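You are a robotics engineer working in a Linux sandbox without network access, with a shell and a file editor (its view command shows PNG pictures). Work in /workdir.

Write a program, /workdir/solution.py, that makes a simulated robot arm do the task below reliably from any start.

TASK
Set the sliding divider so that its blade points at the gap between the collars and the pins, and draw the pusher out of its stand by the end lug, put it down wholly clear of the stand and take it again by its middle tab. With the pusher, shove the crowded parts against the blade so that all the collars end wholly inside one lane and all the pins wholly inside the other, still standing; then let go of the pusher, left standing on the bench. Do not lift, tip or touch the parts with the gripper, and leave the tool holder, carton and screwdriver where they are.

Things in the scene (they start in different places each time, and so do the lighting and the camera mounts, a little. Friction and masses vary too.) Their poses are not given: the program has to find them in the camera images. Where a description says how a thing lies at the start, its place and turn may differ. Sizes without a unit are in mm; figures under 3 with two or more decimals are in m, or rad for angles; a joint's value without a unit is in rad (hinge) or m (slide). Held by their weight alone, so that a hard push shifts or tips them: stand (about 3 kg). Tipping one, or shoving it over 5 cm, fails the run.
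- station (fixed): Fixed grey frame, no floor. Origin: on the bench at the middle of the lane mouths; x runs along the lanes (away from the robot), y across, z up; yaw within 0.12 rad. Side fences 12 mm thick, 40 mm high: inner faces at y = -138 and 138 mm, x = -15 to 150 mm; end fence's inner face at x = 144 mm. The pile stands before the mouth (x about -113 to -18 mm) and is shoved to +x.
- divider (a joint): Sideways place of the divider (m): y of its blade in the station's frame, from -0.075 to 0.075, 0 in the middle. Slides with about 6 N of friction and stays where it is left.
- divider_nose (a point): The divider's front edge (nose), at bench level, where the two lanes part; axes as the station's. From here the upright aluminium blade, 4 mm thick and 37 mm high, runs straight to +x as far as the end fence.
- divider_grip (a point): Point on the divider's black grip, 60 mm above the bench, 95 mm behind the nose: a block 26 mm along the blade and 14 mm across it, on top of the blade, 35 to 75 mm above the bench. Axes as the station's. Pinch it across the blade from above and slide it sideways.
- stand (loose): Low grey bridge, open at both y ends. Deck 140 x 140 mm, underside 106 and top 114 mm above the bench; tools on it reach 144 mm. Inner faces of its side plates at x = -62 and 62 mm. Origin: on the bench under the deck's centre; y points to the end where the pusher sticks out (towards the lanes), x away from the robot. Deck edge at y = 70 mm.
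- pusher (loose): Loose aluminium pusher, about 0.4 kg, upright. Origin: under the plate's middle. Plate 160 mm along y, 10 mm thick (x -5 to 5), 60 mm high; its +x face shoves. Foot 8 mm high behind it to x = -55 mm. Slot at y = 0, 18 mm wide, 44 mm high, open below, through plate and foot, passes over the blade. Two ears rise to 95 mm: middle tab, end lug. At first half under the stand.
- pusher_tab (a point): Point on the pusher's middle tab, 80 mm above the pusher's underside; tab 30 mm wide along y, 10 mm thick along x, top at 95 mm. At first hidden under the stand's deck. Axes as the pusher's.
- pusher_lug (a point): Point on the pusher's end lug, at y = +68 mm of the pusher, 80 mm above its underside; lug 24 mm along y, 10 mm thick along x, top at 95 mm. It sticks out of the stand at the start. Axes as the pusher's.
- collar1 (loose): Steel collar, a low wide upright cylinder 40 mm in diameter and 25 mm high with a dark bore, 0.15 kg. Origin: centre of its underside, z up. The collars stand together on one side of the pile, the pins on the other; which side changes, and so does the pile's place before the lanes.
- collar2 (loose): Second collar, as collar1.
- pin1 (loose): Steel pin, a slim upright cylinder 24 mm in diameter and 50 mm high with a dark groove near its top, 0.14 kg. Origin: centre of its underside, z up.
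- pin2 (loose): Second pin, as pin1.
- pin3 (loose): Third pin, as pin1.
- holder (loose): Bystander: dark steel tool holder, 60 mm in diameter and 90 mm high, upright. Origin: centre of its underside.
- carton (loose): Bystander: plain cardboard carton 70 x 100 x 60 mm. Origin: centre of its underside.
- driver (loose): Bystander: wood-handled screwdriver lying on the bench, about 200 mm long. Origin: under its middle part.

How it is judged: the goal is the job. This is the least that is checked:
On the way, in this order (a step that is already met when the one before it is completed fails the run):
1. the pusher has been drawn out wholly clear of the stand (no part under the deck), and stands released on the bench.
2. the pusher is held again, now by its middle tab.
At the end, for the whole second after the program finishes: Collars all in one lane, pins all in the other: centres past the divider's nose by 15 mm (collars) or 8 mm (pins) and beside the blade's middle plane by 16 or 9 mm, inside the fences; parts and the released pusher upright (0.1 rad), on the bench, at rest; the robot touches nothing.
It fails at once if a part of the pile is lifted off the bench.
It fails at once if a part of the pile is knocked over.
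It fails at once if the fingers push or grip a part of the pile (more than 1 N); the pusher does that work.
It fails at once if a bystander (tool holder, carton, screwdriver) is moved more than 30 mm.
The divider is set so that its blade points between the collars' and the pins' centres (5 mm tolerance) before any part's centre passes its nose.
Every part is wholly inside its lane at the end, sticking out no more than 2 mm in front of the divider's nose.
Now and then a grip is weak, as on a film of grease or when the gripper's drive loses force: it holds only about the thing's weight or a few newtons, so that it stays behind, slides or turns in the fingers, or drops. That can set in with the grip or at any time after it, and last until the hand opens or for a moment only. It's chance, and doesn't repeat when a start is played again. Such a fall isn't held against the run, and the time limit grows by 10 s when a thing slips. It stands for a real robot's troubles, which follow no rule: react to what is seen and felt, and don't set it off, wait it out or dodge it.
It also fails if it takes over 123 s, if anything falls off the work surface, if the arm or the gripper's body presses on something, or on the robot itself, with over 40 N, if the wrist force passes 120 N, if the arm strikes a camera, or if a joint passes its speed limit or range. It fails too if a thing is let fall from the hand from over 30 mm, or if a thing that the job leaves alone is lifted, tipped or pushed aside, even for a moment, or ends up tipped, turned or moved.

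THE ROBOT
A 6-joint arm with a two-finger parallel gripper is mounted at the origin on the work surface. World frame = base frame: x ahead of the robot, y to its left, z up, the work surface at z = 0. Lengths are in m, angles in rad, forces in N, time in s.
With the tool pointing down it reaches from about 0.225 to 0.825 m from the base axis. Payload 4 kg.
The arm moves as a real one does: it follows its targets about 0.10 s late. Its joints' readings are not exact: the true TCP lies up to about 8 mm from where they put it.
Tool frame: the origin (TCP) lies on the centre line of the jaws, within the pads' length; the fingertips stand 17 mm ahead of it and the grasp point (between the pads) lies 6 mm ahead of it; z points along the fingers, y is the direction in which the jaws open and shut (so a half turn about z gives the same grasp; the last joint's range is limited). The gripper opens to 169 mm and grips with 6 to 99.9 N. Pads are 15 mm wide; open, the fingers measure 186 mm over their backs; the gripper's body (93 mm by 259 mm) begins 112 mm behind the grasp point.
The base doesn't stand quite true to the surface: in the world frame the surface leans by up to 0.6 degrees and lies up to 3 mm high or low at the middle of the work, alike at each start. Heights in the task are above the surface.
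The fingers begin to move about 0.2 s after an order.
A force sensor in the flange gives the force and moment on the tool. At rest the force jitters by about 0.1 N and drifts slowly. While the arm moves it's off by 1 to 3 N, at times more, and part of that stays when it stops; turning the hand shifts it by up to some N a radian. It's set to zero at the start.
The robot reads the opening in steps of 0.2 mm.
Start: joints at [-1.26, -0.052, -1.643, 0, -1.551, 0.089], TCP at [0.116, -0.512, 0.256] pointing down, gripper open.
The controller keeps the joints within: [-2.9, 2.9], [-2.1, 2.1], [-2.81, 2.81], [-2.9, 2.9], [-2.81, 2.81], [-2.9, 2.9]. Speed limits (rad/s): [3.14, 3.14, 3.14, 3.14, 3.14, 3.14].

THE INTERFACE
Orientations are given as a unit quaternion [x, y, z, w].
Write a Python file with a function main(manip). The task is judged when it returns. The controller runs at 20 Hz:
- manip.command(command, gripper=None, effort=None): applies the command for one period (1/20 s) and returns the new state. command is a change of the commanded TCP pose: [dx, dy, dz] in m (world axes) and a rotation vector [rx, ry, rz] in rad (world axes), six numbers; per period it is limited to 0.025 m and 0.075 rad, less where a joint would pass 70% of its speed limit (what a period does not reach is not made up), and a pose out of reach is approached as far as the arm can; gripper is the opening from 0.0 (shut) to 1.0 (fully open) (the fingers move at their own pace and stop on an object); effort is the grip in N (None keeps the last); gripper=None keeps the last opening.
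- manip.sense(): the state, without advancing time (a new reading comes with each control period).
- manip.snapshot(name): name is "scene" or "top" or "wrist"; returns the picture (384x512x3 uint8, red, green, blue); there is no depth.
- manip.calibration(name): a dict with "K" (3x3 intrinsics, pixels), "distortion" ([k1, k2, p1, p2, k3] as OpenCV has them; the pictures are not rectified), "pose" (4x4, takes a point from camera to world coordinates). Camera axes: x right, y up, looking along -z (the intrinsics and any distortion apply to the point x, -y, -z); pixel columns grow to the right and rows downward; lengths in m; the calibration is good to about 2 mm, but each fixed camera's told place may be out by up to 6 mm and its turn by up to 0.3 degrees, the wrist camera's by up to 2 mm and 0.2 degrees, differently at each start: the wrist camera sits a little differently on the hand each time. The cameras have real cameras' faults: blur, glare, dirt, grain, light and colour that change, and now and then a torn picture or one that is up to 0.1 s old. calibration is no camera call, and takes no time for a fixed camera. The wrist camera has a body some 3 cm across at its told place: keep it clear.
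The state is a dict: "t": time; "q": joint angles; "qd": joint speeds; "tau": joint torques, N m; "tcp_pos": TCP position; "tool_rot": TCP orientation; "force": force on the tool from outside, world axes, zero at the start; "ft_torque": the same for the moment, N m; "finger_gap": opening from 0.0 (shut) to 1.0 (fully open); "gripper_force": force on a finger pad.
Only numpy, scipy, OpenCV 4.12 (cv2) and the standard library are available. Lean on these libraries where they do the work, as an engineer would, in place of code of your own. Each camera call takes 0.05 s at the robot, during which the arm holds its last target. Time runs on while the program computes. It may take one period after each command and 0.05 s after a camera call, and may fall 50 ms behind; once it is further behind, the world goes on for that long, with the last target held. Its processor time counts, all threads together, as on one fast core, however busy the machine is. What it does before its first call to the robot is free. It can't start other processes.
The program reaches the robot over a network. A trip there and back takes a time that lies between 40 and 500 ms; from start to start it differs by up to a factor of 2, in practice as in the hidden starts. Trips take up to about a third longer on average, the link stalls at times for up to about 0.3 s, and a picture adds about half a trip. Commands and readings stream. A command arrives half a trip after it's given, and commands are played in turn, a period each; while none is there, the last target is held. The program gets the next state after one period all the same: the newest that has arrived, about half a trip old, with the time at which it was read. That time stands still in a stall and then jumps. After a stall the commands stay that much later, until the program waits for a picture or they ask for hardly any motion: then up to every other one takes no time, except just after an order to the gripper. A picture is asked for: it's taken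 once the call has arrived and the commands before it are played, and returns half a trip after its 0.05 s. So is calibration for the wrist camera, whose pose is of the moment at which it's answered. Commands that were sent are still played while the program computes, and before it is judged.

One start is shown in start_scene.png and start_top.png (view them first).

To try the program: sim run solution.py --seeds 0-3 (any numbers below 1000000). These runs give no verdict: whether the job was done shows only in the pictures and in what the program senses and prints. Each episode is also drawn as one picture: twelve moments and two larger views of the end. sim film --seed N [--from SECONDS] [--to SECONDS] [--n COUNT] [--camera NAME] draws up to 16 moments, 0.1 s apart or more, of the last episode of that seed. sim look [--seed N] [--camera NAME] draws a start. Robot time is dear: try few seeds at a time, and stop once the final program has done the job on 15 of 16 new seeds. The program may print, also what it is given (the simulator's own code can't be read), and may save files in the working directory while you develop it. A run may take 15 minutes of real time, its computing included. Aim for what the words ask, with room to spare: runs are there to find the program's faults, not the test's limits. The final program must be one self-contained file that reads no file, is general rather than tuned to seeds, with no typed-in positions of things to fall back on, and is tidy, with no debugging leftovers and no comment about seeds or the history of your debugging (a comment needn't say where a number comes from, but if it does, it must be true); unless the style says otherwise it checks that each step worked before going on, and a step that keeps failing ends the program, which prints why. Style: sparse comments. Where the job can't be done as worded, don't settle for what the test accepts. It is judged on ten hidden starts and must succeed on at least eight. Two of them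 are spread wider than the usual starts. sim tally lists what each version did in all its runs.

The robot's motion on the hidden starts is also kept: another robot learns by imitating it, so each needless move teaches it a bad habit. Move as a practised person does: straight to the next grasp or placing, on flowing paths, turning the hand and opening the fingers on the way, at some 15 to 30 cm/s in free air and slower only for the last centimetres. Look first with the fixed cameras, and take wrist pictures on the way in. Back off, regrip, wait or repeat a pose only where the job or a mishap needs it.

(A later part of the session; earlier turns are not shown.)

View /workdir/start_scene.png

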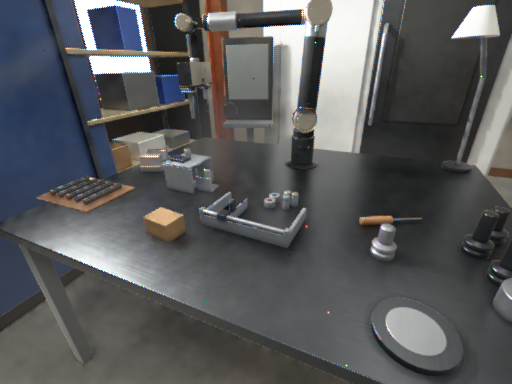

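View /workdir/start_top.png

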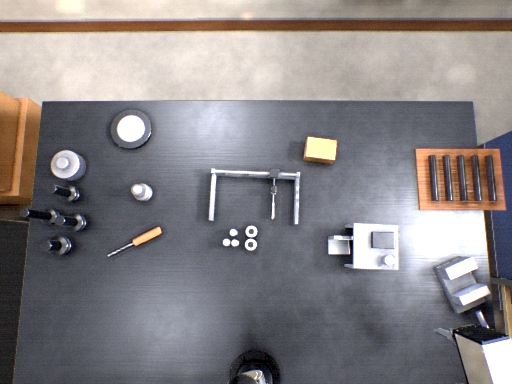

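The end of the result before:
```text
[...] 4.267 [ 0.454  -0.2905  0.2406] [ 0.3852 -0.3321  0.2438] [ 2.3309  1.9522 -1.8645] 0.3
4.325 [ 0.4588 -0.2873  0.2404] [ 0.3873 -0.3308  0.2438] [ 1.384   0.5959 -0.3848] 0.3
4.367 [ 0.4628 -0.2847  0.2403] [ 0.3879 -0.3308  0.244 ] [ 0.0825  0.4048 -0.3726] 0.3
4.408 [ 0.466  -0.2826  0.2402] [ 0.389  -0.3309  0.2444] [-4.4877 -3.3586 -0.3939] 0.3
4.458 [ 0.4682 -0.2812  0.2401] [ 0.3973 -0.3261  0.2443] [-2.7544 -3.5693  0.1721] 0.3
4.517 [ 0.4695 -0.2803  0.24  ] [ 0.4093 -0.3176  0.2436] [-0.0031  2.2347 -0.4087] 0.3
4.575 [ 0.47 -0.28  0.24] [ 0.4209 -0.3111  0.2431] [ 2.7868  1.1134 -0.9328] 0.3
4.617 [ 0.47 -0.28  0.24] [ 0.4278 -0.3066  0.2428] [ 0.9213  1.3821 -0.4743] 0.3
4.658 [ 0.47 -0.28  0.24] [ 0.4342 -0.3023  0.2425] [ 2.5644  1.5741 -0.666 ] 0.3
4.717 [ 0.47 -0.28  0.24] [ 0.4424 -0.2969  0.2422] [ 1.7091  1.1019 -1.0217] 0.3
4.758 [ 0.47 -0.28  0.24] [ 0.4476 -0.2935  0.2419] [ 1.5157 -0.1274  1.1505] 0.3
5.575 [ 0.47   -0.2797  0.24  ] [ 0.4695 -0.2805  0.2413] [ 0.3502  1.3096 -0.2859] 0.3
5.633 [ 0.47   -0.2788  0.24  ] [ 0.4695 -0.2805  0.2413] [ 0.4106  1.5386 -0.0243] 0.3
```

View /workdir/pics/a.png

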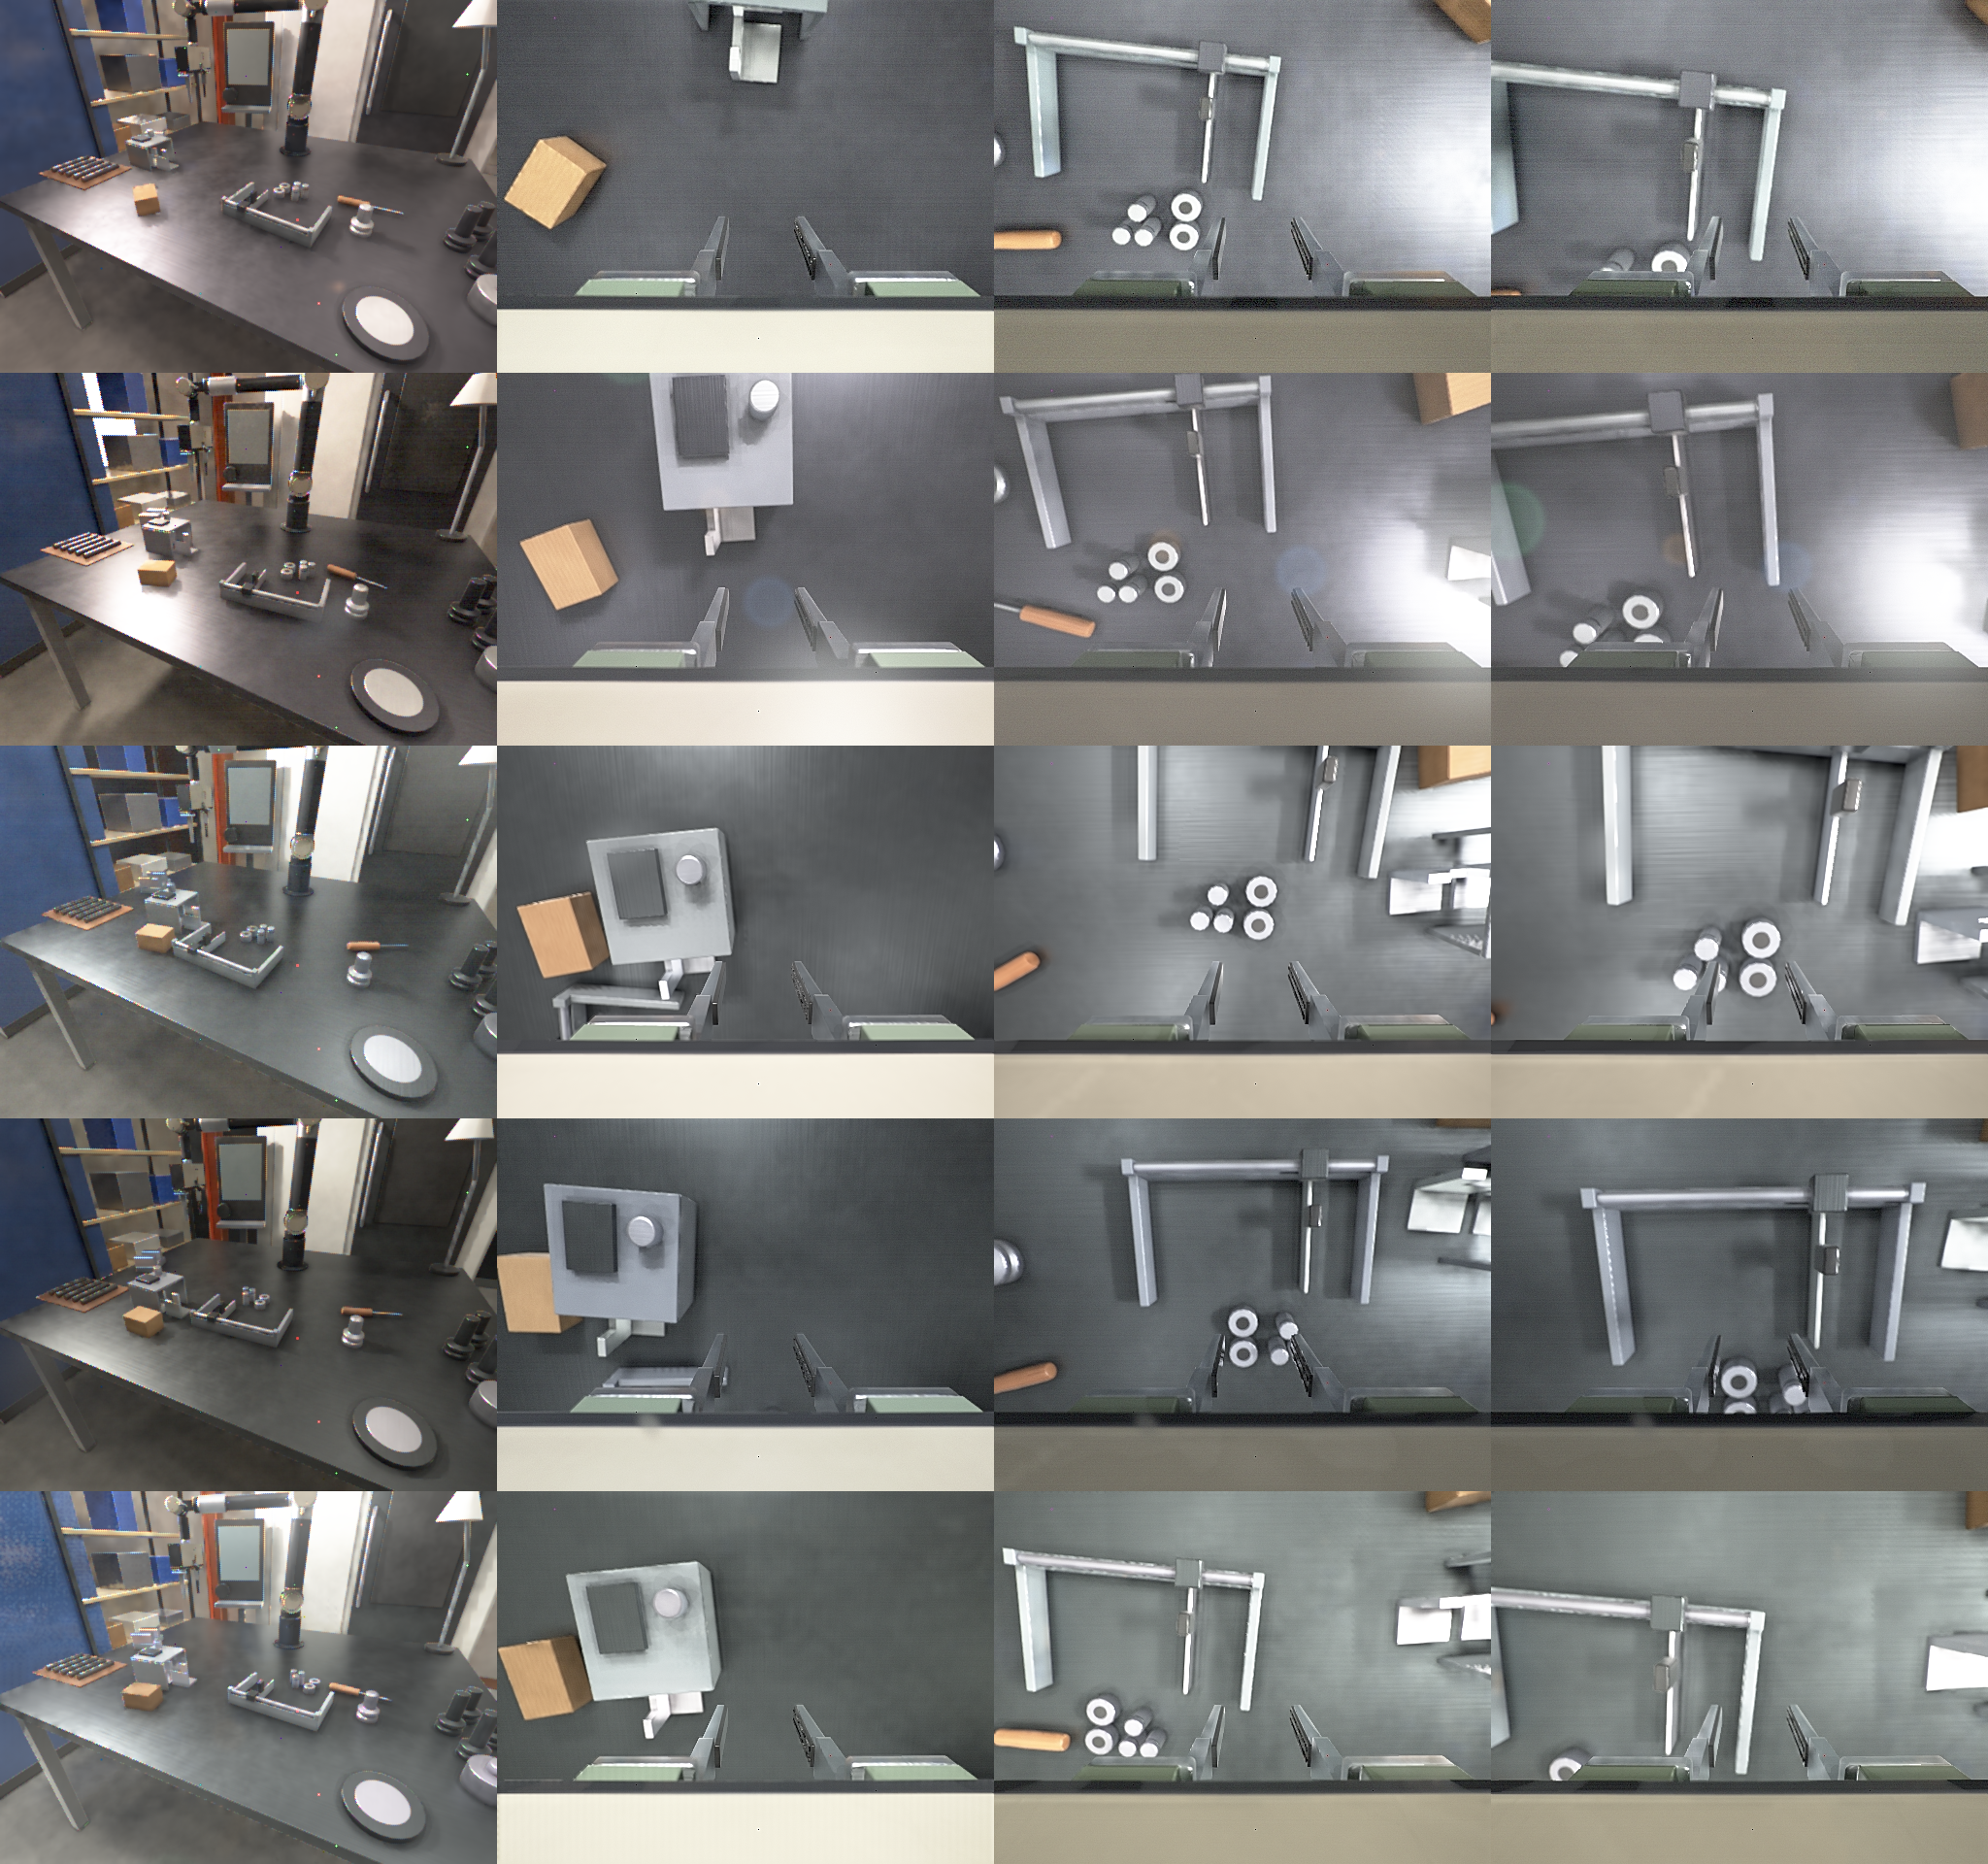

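```bash
cd /workdir; python3 -c "
import pickle,cv2,numpy as np
D=[pickle.load(open(f'data/p{k}.pkl','rb'))['shots'] for k in range(5)]
f=lambda k,i:cv2.resize(D[k][i][1][:310,:,::-1],None,fx=1.9,fy=1.9,interpolation=cv2.INTER_CUBIC)
cv2.imwrite('pics/a.png',np.vstack([np.hstack([f(3,10),f(2,10)]),np.hstack([f(0,6),f(1,6)]),np.hstack([f(3,6),f(2,6)])]))
cv2.imwrite('pics/w.png',np.vstack([np.hstack([D[k][i][1][...,::-1] for i in (0,2,8)]) for k in (0,1,2)]))
"
```

View /workdir/pics/a.png

View /workdir/pics/w.png

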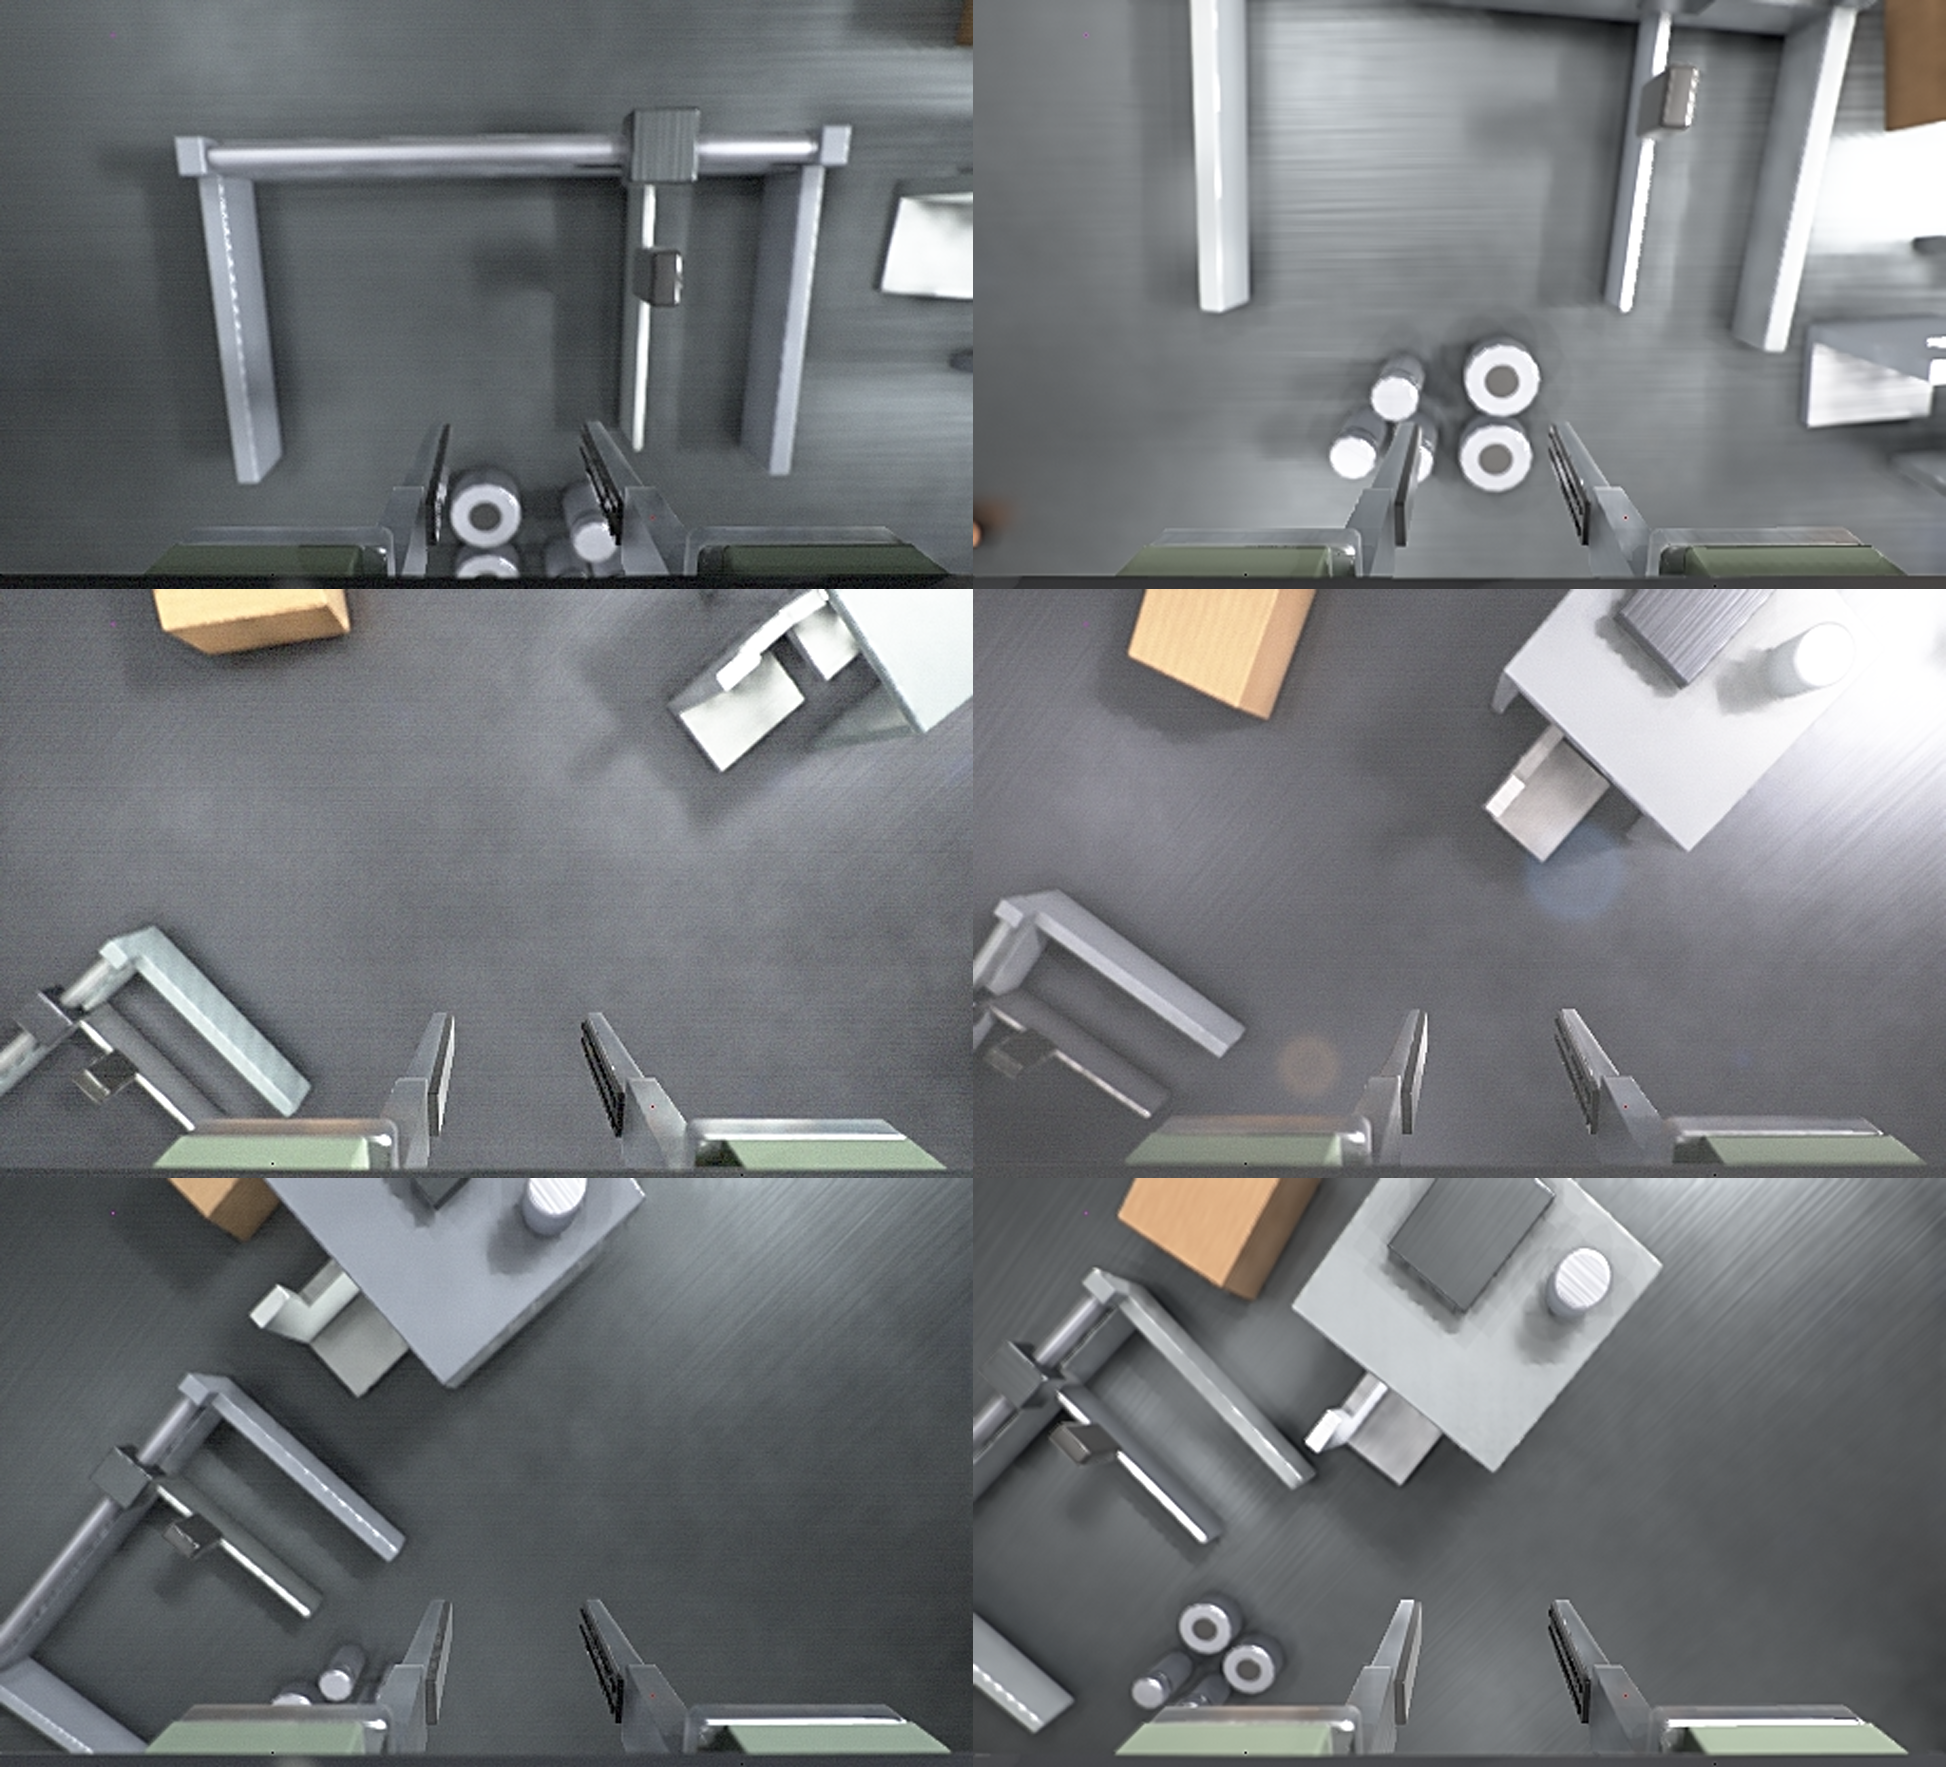

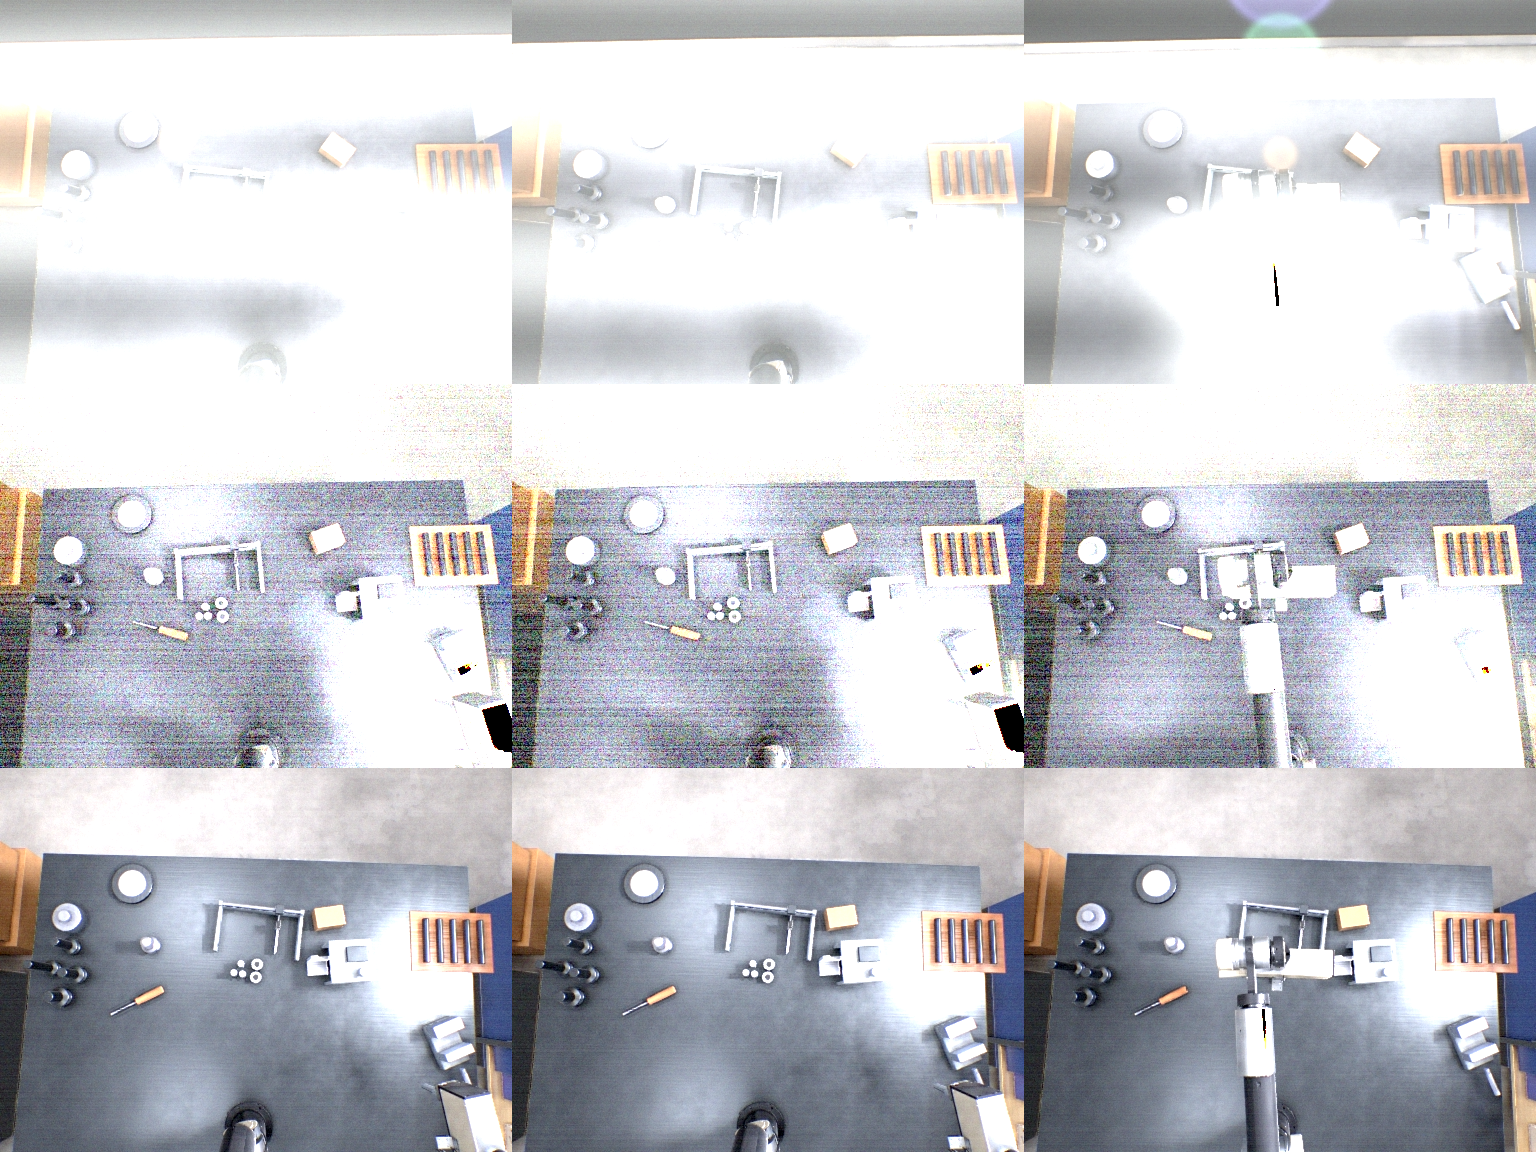

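```bash
cd /workdir; cat > vis.py <<'E'
import cv2
import numpy as np
from scipy import ndimage, optimize
from scipy.spatial.transform import Rotation

MM = 1e-3


def boxes(*rows):
    """Rows of (x0, x1, y0, y1, z0, z1) in mm, as an array [box, low/high, axis] in m."""
    return np.array(rows, float).reshape(-1, 3, 2).transpose(0, 2, 1) * MM


def rot_z(yaw):
    c, s = np.cos(yaw), np.sin(yaw)
    return np.array([[c, -s, 0], [s, c, 0], [0, 0, 1]])


# A pose on the bench is an array (x, y, z, yaw).
def to_world(pose, points):
    return np.asarray(points) @ rot_z(pose[3]).T + pose[:3]


def to_local(pose, points):
    return (np.asarray(points) - pose[:3]) @ rot_z(pose[3])


def compose(pose, x=0.0, y=0.0, z=0.0, yaw=0.0):
    return np.append(to_world(pose, [x, y, z]), pose[3] + yaw)


def inside(points, solids):
    p = points[:, None]
    return ((p > solids[:, 0]) & (p < solids[:, 1])).all(2).any(1)


def hidden(points, eye, solids):
    """Whether the line of sight from each point to the eye passes through one of the boxes."""
    ray = (eye - points)[:, None] + 1e-12
    a = (solids[:, 0] + 0.2 * MM - points[:, None]) / ray
    b = (solids[:, 1] - 0.2 * MM - points[:, None]) / ray
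    enter, leave = np.minimum(a, b).max(2), np.maximum(a, b).min(2)
    return ((enter < leave) & (leave > 0) & (enter < 1)).any(1)


class Model:
    """A body made of boxes, with points and tangents sampled along its outer edges."""

    def __init__(self, solids, step=4 * MM):
        self.solids = solids
        points, tangents = [], []
        for box in solids:
            for axis in range(3):
                b, c = np.eye(3)[(axis + 1) % 3], np.eye(3)[(axis + 2) % 3]
                size = box[1] - box[0]
                n = max(1, round(size[axis] / step))
                along = np.outer((np.arange(n) + 0.5) / n, np.eye(3)[axis])
                for i, j in np.ndindex(2, 2):
                    p = box[0] + (along + i * b + j * c) * size
                    filled = sum(inside(p + 0.3 * MM * (u * b + v * c), solids).astype(int)
                                 for u in (-1, 1) for v in (-1, 1))
                    points.append(p[filled == 1])
                    tangents.append(np.tile(np.eye(3)[axis], (len(points[-1]), 1)))
        self.points, self.tangents = np.vstack(points), np.vstack(tangents)

    def seen_from(self, eye, pose, blockers=()):
        keep = ~hidden(self.points, to_local(pose, eye), self.solids)
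        for model, at in blockers:
            keep &= ~hidden(to_local(at, to_world(pose, self.points)), to_local(at, eye), model.solids)
        return self.points[keep], self.tangents[keep]


STATION = Model(boxes((-15, 150, 138, 150, 0, 40), (-15, 150, -150, -138, 0, 40), (144, 156, -150, 150, 0, 40),
                      (142, 158, 138, 152, 40, 60), (142, 158, -152, -138, 40, 60),(145,155,-138,138,50,54)))
DIVIDER = Model(boxes((0, 144, -2, 2, 0, 37), (82, 108, -7, 7, 35, 75), (135, 165, -14, 14, 42, 64)))
STAND = Model(boxes((-70, 70, -70, 70, 106, 114), (-70, -62, -70, 70, 0, 106), (62, 70, -70, 70, 0, 106),
                    (0, 50, -55, 15, 114, 126)))
PUSHER = Model(boxes((-5, 5, 9, 80, 0, 60), (-5, 5, -80, -9, 0, 60), (-5, 5, -9, 9, 44, 60),
                     (-55, -5, 9, 80, 0, 8), (-55, -5, -80, -9, 0, 8),
                     (-5, 5, -15, 15, 60, 95), (-5, 5, 56, 80, 60, 95)), step=3 * MM)


class View:
    """An undistorted picture with its projection and its field of edge directions."""

    def __init__(self, picture, calibration, pose):
        self.picture = cv2.undistort(picture, calibration["K"], calibration["distortion"])
        self.eye = pose[:3, 3]
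        self.matrix = calibration["K"] @ np.diag([1, -1, -1]) @ pose[:3, :3].T
        self.valid = cv2.undistort(np.full(picture.shape[:2], 255, np.uint8), calibration["K"], calibration["distortion"])
        self.valid = cv2.erode((self.valid > 250).astype(np.uint8), np.ones((5, 5)), borderValue=0)
        self.grey = cv2.GaussianBlur(self.picture.astype(np.float32).mean(2), (0, 0), 0.8)
        gx, gy = (cv2.Scharr(self.grey, cv2.CV_32F, *d, scale=1 / 32) for d in ((1, 0), (0, 1)))
        size = np.hypot(gx, gy) + 1e-6
        weight = 1 / (size * (size + max(4.0, 3 * float(np.median(size)))))
        self.edges = np.dstack([(gx * gx - gy * gy) * weight, 2 * gx * gy * weight]) * self.valid[..., None]

    def project(self, points):
        h = (np.asarray(points) - self.eye) @ self.matrix.T
        return h[..., :2] / h[..., 2:]

    def match(self, points, tangents, places, yaw):
        """Mean agreement of a model's edges with the picture's, for each of the model's places."""
        m = self.matrix @ rot_z(yaw)
        a = (points @ m.T).T.astype(np.float32)[:, None]
        b = ((places - self.eye) @ self.matrix.T).T.astype(np.float32)[..., None]
        t = (tangents @ m.T).T.astype(np.float32)[:, None]
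        w = 1 / (a[2] + b[2])
        u, v = (a[0] + b[0]) * w, (a[1] + b[1]) * w
        du, dv = t[0] - u * t[2], t[1] - v * t[2]
        e = cv2.remap(self.edges, u, v, cv2.INTER_LINEAR)
        return ((e[..., 0] * (dv * dv - du * du) - 2 * e[..., 1] * du * dv) / (du * du + dv * dv + 1e-6)).mean(1)


def span(half, step):
    n = int(round(half / step))
    return np.arange(-n, n + 1) * step
E
cat > t1.py <<'E'
from vis import *
import pickle,time
np.set_printoptions(precision=4,suppress=True,linewidth=150)
def search(views,model,guess,half,step,yawh,yaws,n=80,bl=()):
    off=np.stack(np.meshgrid(span(half[0],step),span(half[1],step),[0]),-1).reshape(-1,3)
    pl=to_world(guess,off)
    vis=[model.seen_from(v.eye,guess,bl) for v in views]
    vis=[(p[::max(1,len(p)//n)],t[::max(1,len(p)//n)]) for p,t in vis]
    Y=guess[3]+span(yawh,yaws)
    S=np.array([sum(v.match(p,t,pl,y) for v,(p,t) in zip(views,vis)) for y in Y])
    i,j=np.unravel_index(S.argmax(),S.shape)
    return np.append(pl[j],Y[i]),S.max()
def refine(v,model,g,free=(0,1,2,3),bl=()):
    p,t=model.seen_from(v.eye,g,bl)
    sc=np.array([1e-3,1e-3,2e-3,0.01]);free=list(free)
    def pose(x):
        d=np.zeros(4);d[free]=x*sc[free];return compose(g,*d)
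    f=lambda x:-v.match(p,t,pose(x)[None,:3],pose(x)[3])[0]
    r=optimize.minimize(f,np.zeros(len(free)),method='Nelder-Mead',options=dict(initial_simplex=np.vstack([np.zeros(len(free)),np.eye(len(free))]),xatol=.05,fatol=1e-3))
    return pose(r.x),-r.fun
def draw(v,items,s=3):
    im=cv2.resize(v.picture[...,::-1],None,fx=s,fy=s,interpolation=cv2.INTER_CUBIC)
    for m,p in items:
        pts,_=m.seen_from(v.eye,p,[i for i in items if i[0] is not m])
        for u in (v.project(to_world(p,pts))+.5)*s-.5: cv2.circle(im,tuple(np.round(u).astype(int).tolist()),1,(0,0,255),-1)
    return im
if __name__=='__main__':
  out=[]
  for k in range(5):
    S=pickle.load(open(f'data/p{k}.pkl','rb'))['shots']
    V=[View(im,c,c['pose']) for n,im,c,_,_ in S]
    t=time.time()
    st,s=search(V[:2],STATION,np.array([.55,0,0,0]),(.18,.2),.006,.15,.05);print(k,'station',st,s,time.time()-t)
    for v in V[:2]: print('   ',search([v],STATION,np.array([.55,0,0,0]),(.18,.2),.006,.15,.05))
    sd,s=search(V[:2],STAND,np.array([.52,-.38,0,0]),(.2,.18),.006,.3,.075);print(k,'stand',sd,s)
    for v in V[:2]: print('   ',search([v],STAND,np.array([.52,-.38,0,0]),(.2,.18),.006,.3,.075))
    row=[]
    for i in (7,10):
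        a,_=search([V[i]],STATION,st,(.02,.02),.002,.05,.0125);a,s=refine(V[i],STATION,a)
        d,_=search([V[i]],DIVIDER,a,(0,.08),.001,0,1,300);d,s2=refine(V[i],DIVIDER,d,(0,1));print(' w',a,s,to_local(a,d[:3]),s2)
        if i==7: row.append(draw(V[i],[(STATION,a),(DIVIDER,d)],2)[:600])
    for i in (6,5):
        a,_=search([V[i]],STAND,sd,(.02,.02),.002,.08,.02);a,s=refine(V[i],STAND,a)
        d,_=search([V[i]],PUSHER,compose(a,.025,.052),(.02,.02),.002,.1,.025,300,[(STAND,a)]);d,s2=refine(V[i],PUSHER,d,bl=[(STAND,a)]);print(' w',a,s,to_local(a,d[:3]),d[3]-a[3],s2)
    row.append(draw(V[i],[(STAND,a),(PUSHER,d)],2)[:600]); out.append(np.hstack(row))
  cv2.imwrite('pics/a.png',np.vstack(out[1:4]))
E
python3 t1.py
```

View /workdir/pics/a.png

```text
0 station [ 0.508  0.132  0.    -0.1  ] 0.64493096 0.14325499534606934
    (array([ 0.502,  0.126,  0.   , -0.1  ]), np.float32(0.18271902))
    (array([ 0.508,  0.132,  0.   , -0.1  ]), np.float32(0.52530175))
0 stand [ 0.46  -0.542  0.    -0.075] 0.40000245
    (array([ 0.718, -0.314,  0.   ,  0.3  ]), np.float32(0.10291384))
    (array([ 0.46 , -0.542,  0.   , -0.075]), np.float32(0.39924145))
 w [ 0.5237  0.1333  0.0023 -0.1031] 0.676609456539154 [ 0.0005 -0.0721  0.    ] 0.45747533440589905
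 w [ 0.5228  0.1348  0.0031 -0.1072] 0.48107653856277466 [-0.0027 -0.0724  0.    ] 0.5286319851875305
 w [ 0.4596 -0.5418  0.0018 -0.0995] 0.17919079959392548 [ 0.0197  0.0484 -0.0063] 0.020281388723733085 0.6484336853027344
 w [ 0.4646 -0.538   0.002  -0.0714] 0.24361646175384521 [ 0.02    0.0499 -0.0028] -0.00692257851670354 0.691697359085083
1 station [0.55  0.126 0.    0.05 ] 0.94135904 0.0929114818572998
    (array([0.562, 0.12 , 0.   , 0.1  ]), np.float32(0.3863802))
    (array([0.544, 0.12 , 0.   , 0.1  ]), np.float32(0.5894083))
1 stand [ 0.502 -0.398  0.     0.   ] 0.7165668
    (array([ 0.502, -0.404,  0.   ,  0.   ]), np.float32(0.27489477))
    (array([ 0.502, -0.398,  0.   ,  0.   ]), np.float32(0.5072607))
 w [0.5518 0.1189 0.0044 0.0734] 0.6347695589065552 [-0.0016 -0.0609  0.    ] 0.48657163977622986
 w [0.5484 0.1202 0.0052 0.0844] 0.48343995213508606 [ 0.0014 -0.061   0.    ] 0.4430127739906311
 w [ 0.5023 -0.4132  0.0005  0.0481] 0.3820352256298065 [ 0.0278  0.0495 -0.0146] 0.05851728581224484 0.5857898592948914
 w [ 0.5026 -0.4111  0.001   0.0478] 0.4858498275279999 [0.0284 0.0466 0.0006] 0.03443220199474206 0.7454839944839478
2 station [ 0.604 -0.012  0.    -0.1  ] 1.1328542 0.07848286628723145
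    (array([ 0.604, -0.012,  0.   , -0.1  ]), np.float32(0.62816846))
    (array([ 0.61 , -0.006,  0.   , -0.1  ]), np.float32(0.5605079))
2 stand [ 0.568 -0.314  0.     0.15 ] 0.58861697
    (array([ 0.556, -0.242,  0.   ,  0.15 ]), np.float32(0.34043372))
    (array([ 0.574, -0.308,  0.   ,  0.15 ]), np.float32(0.32214338))
 w [ 0.6048 -0.0105  0.0036 -0.0754] 0.2736866772174835 [-0.003  -0.0643  0.    ] 0.3992658853530884
 w [ 0.5869 -0.008   0.0028 -0.0675] 0.331285297870636 [-0.0002 -0.0646  0.    ] 0.24583584070205688
 w [ 0.5705 -0.3208 -0.0018  0.0958] 0.4592716097831726 [ 0.0213  0.0478 -0.0001] 0.001980822870391419 0.7578892707824707
 w [ 0.5735 -0.3198 -0.0001  0.0958] 0.6839718818664551 [ 0.0246  0.0516 -0.0112] 0.00027046098258155793 0.6842203736305237
3 station [ 0.52  -0.006  0.     0.   ] 1.2597109 0.0818929672241211
    (array([ 0.52 , -0.006,  0.   ,  0.   ]), np.float32(0.6930913))
    (array([ 0.52 , -0.006,  0.   ,  0.   ]), np.float32(0.56661963))
3 stand [ 0.616 -0.338  0.    -0.075] 0.84744614
    (array([ 0.622, -0.344,  0.   , -0.075]), np.float32(0.45559326))
    (array([ 0.616, -0.338,  0.   , -0.075]), np.float32(0.41475025))
 w [ 0.5271 -0.0047  0.0049  0.0127] 0.6037429571151733 [-0.0015 -0.0664  0.    ] 0.46122491359710693
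 w [ 0.5254 -0.0038  0.0035  0.0152] 0.5561979413032532 [-0.0003 -0.0662  0.    ] 0.4958384037017822
 w [ 0.6241 -0.3369 -0.0038 -0.0726] 0.3751593232154846 [0.0268 0.0466 0.004 ] 0.006786304490205786 0.7738345265388489
 w [ 0.6242 -0.3375  0.0024 -0.0669] 0.583328902721405 [ 0.0275  0.0483 -0.0021] -0.017016343380304 0.6863906979560852
4 station [ 0.484  0.15   0.    -0.1  ] 1.2527657 0.08271503448486328
    (array([ 0.484,  0.15 ,  0.   , -0.1  ]), np.float32(0.67164207))
    (array([ 0.484,  0.15 ,  0.   , -0.1  ]), np.float32(0.58112365))
4 stand [ 0.58  -0.332  0.     0.075] 0.9607784
    (array([ 0.58 , -0.326,  0.   ,  0.075]), np.float32(0.58608294))
    (array([ 0.58 , -0.332,  0.   ,  0.075]), np.float32(0.39788336))
 w [ 0.4961  0.1499  0.0019 -0.0926] 0.6111499667167664 [-0.0029 -0.0627  0.    ] 0.45737534761428833
 w [ 0.4885  0.1511  0.0006 -0.0793] 0.4818858802318573 [ 0.0013 -0.0628  0.    ] 0.5007838010787964
 w [ 0.5919 -0.3326  0.0002  0.0889] 0.40936917066574097 [0.0189 0.0496 0.0006] -0.01816179676115351 0.7414089441299438
 w [ 0.5939 -0.3315  0.0007  0.0944] 0.7147274017333984 [0.0169 0.0502 0.0004] -0.04297294634394348 0.7456904053688049
```

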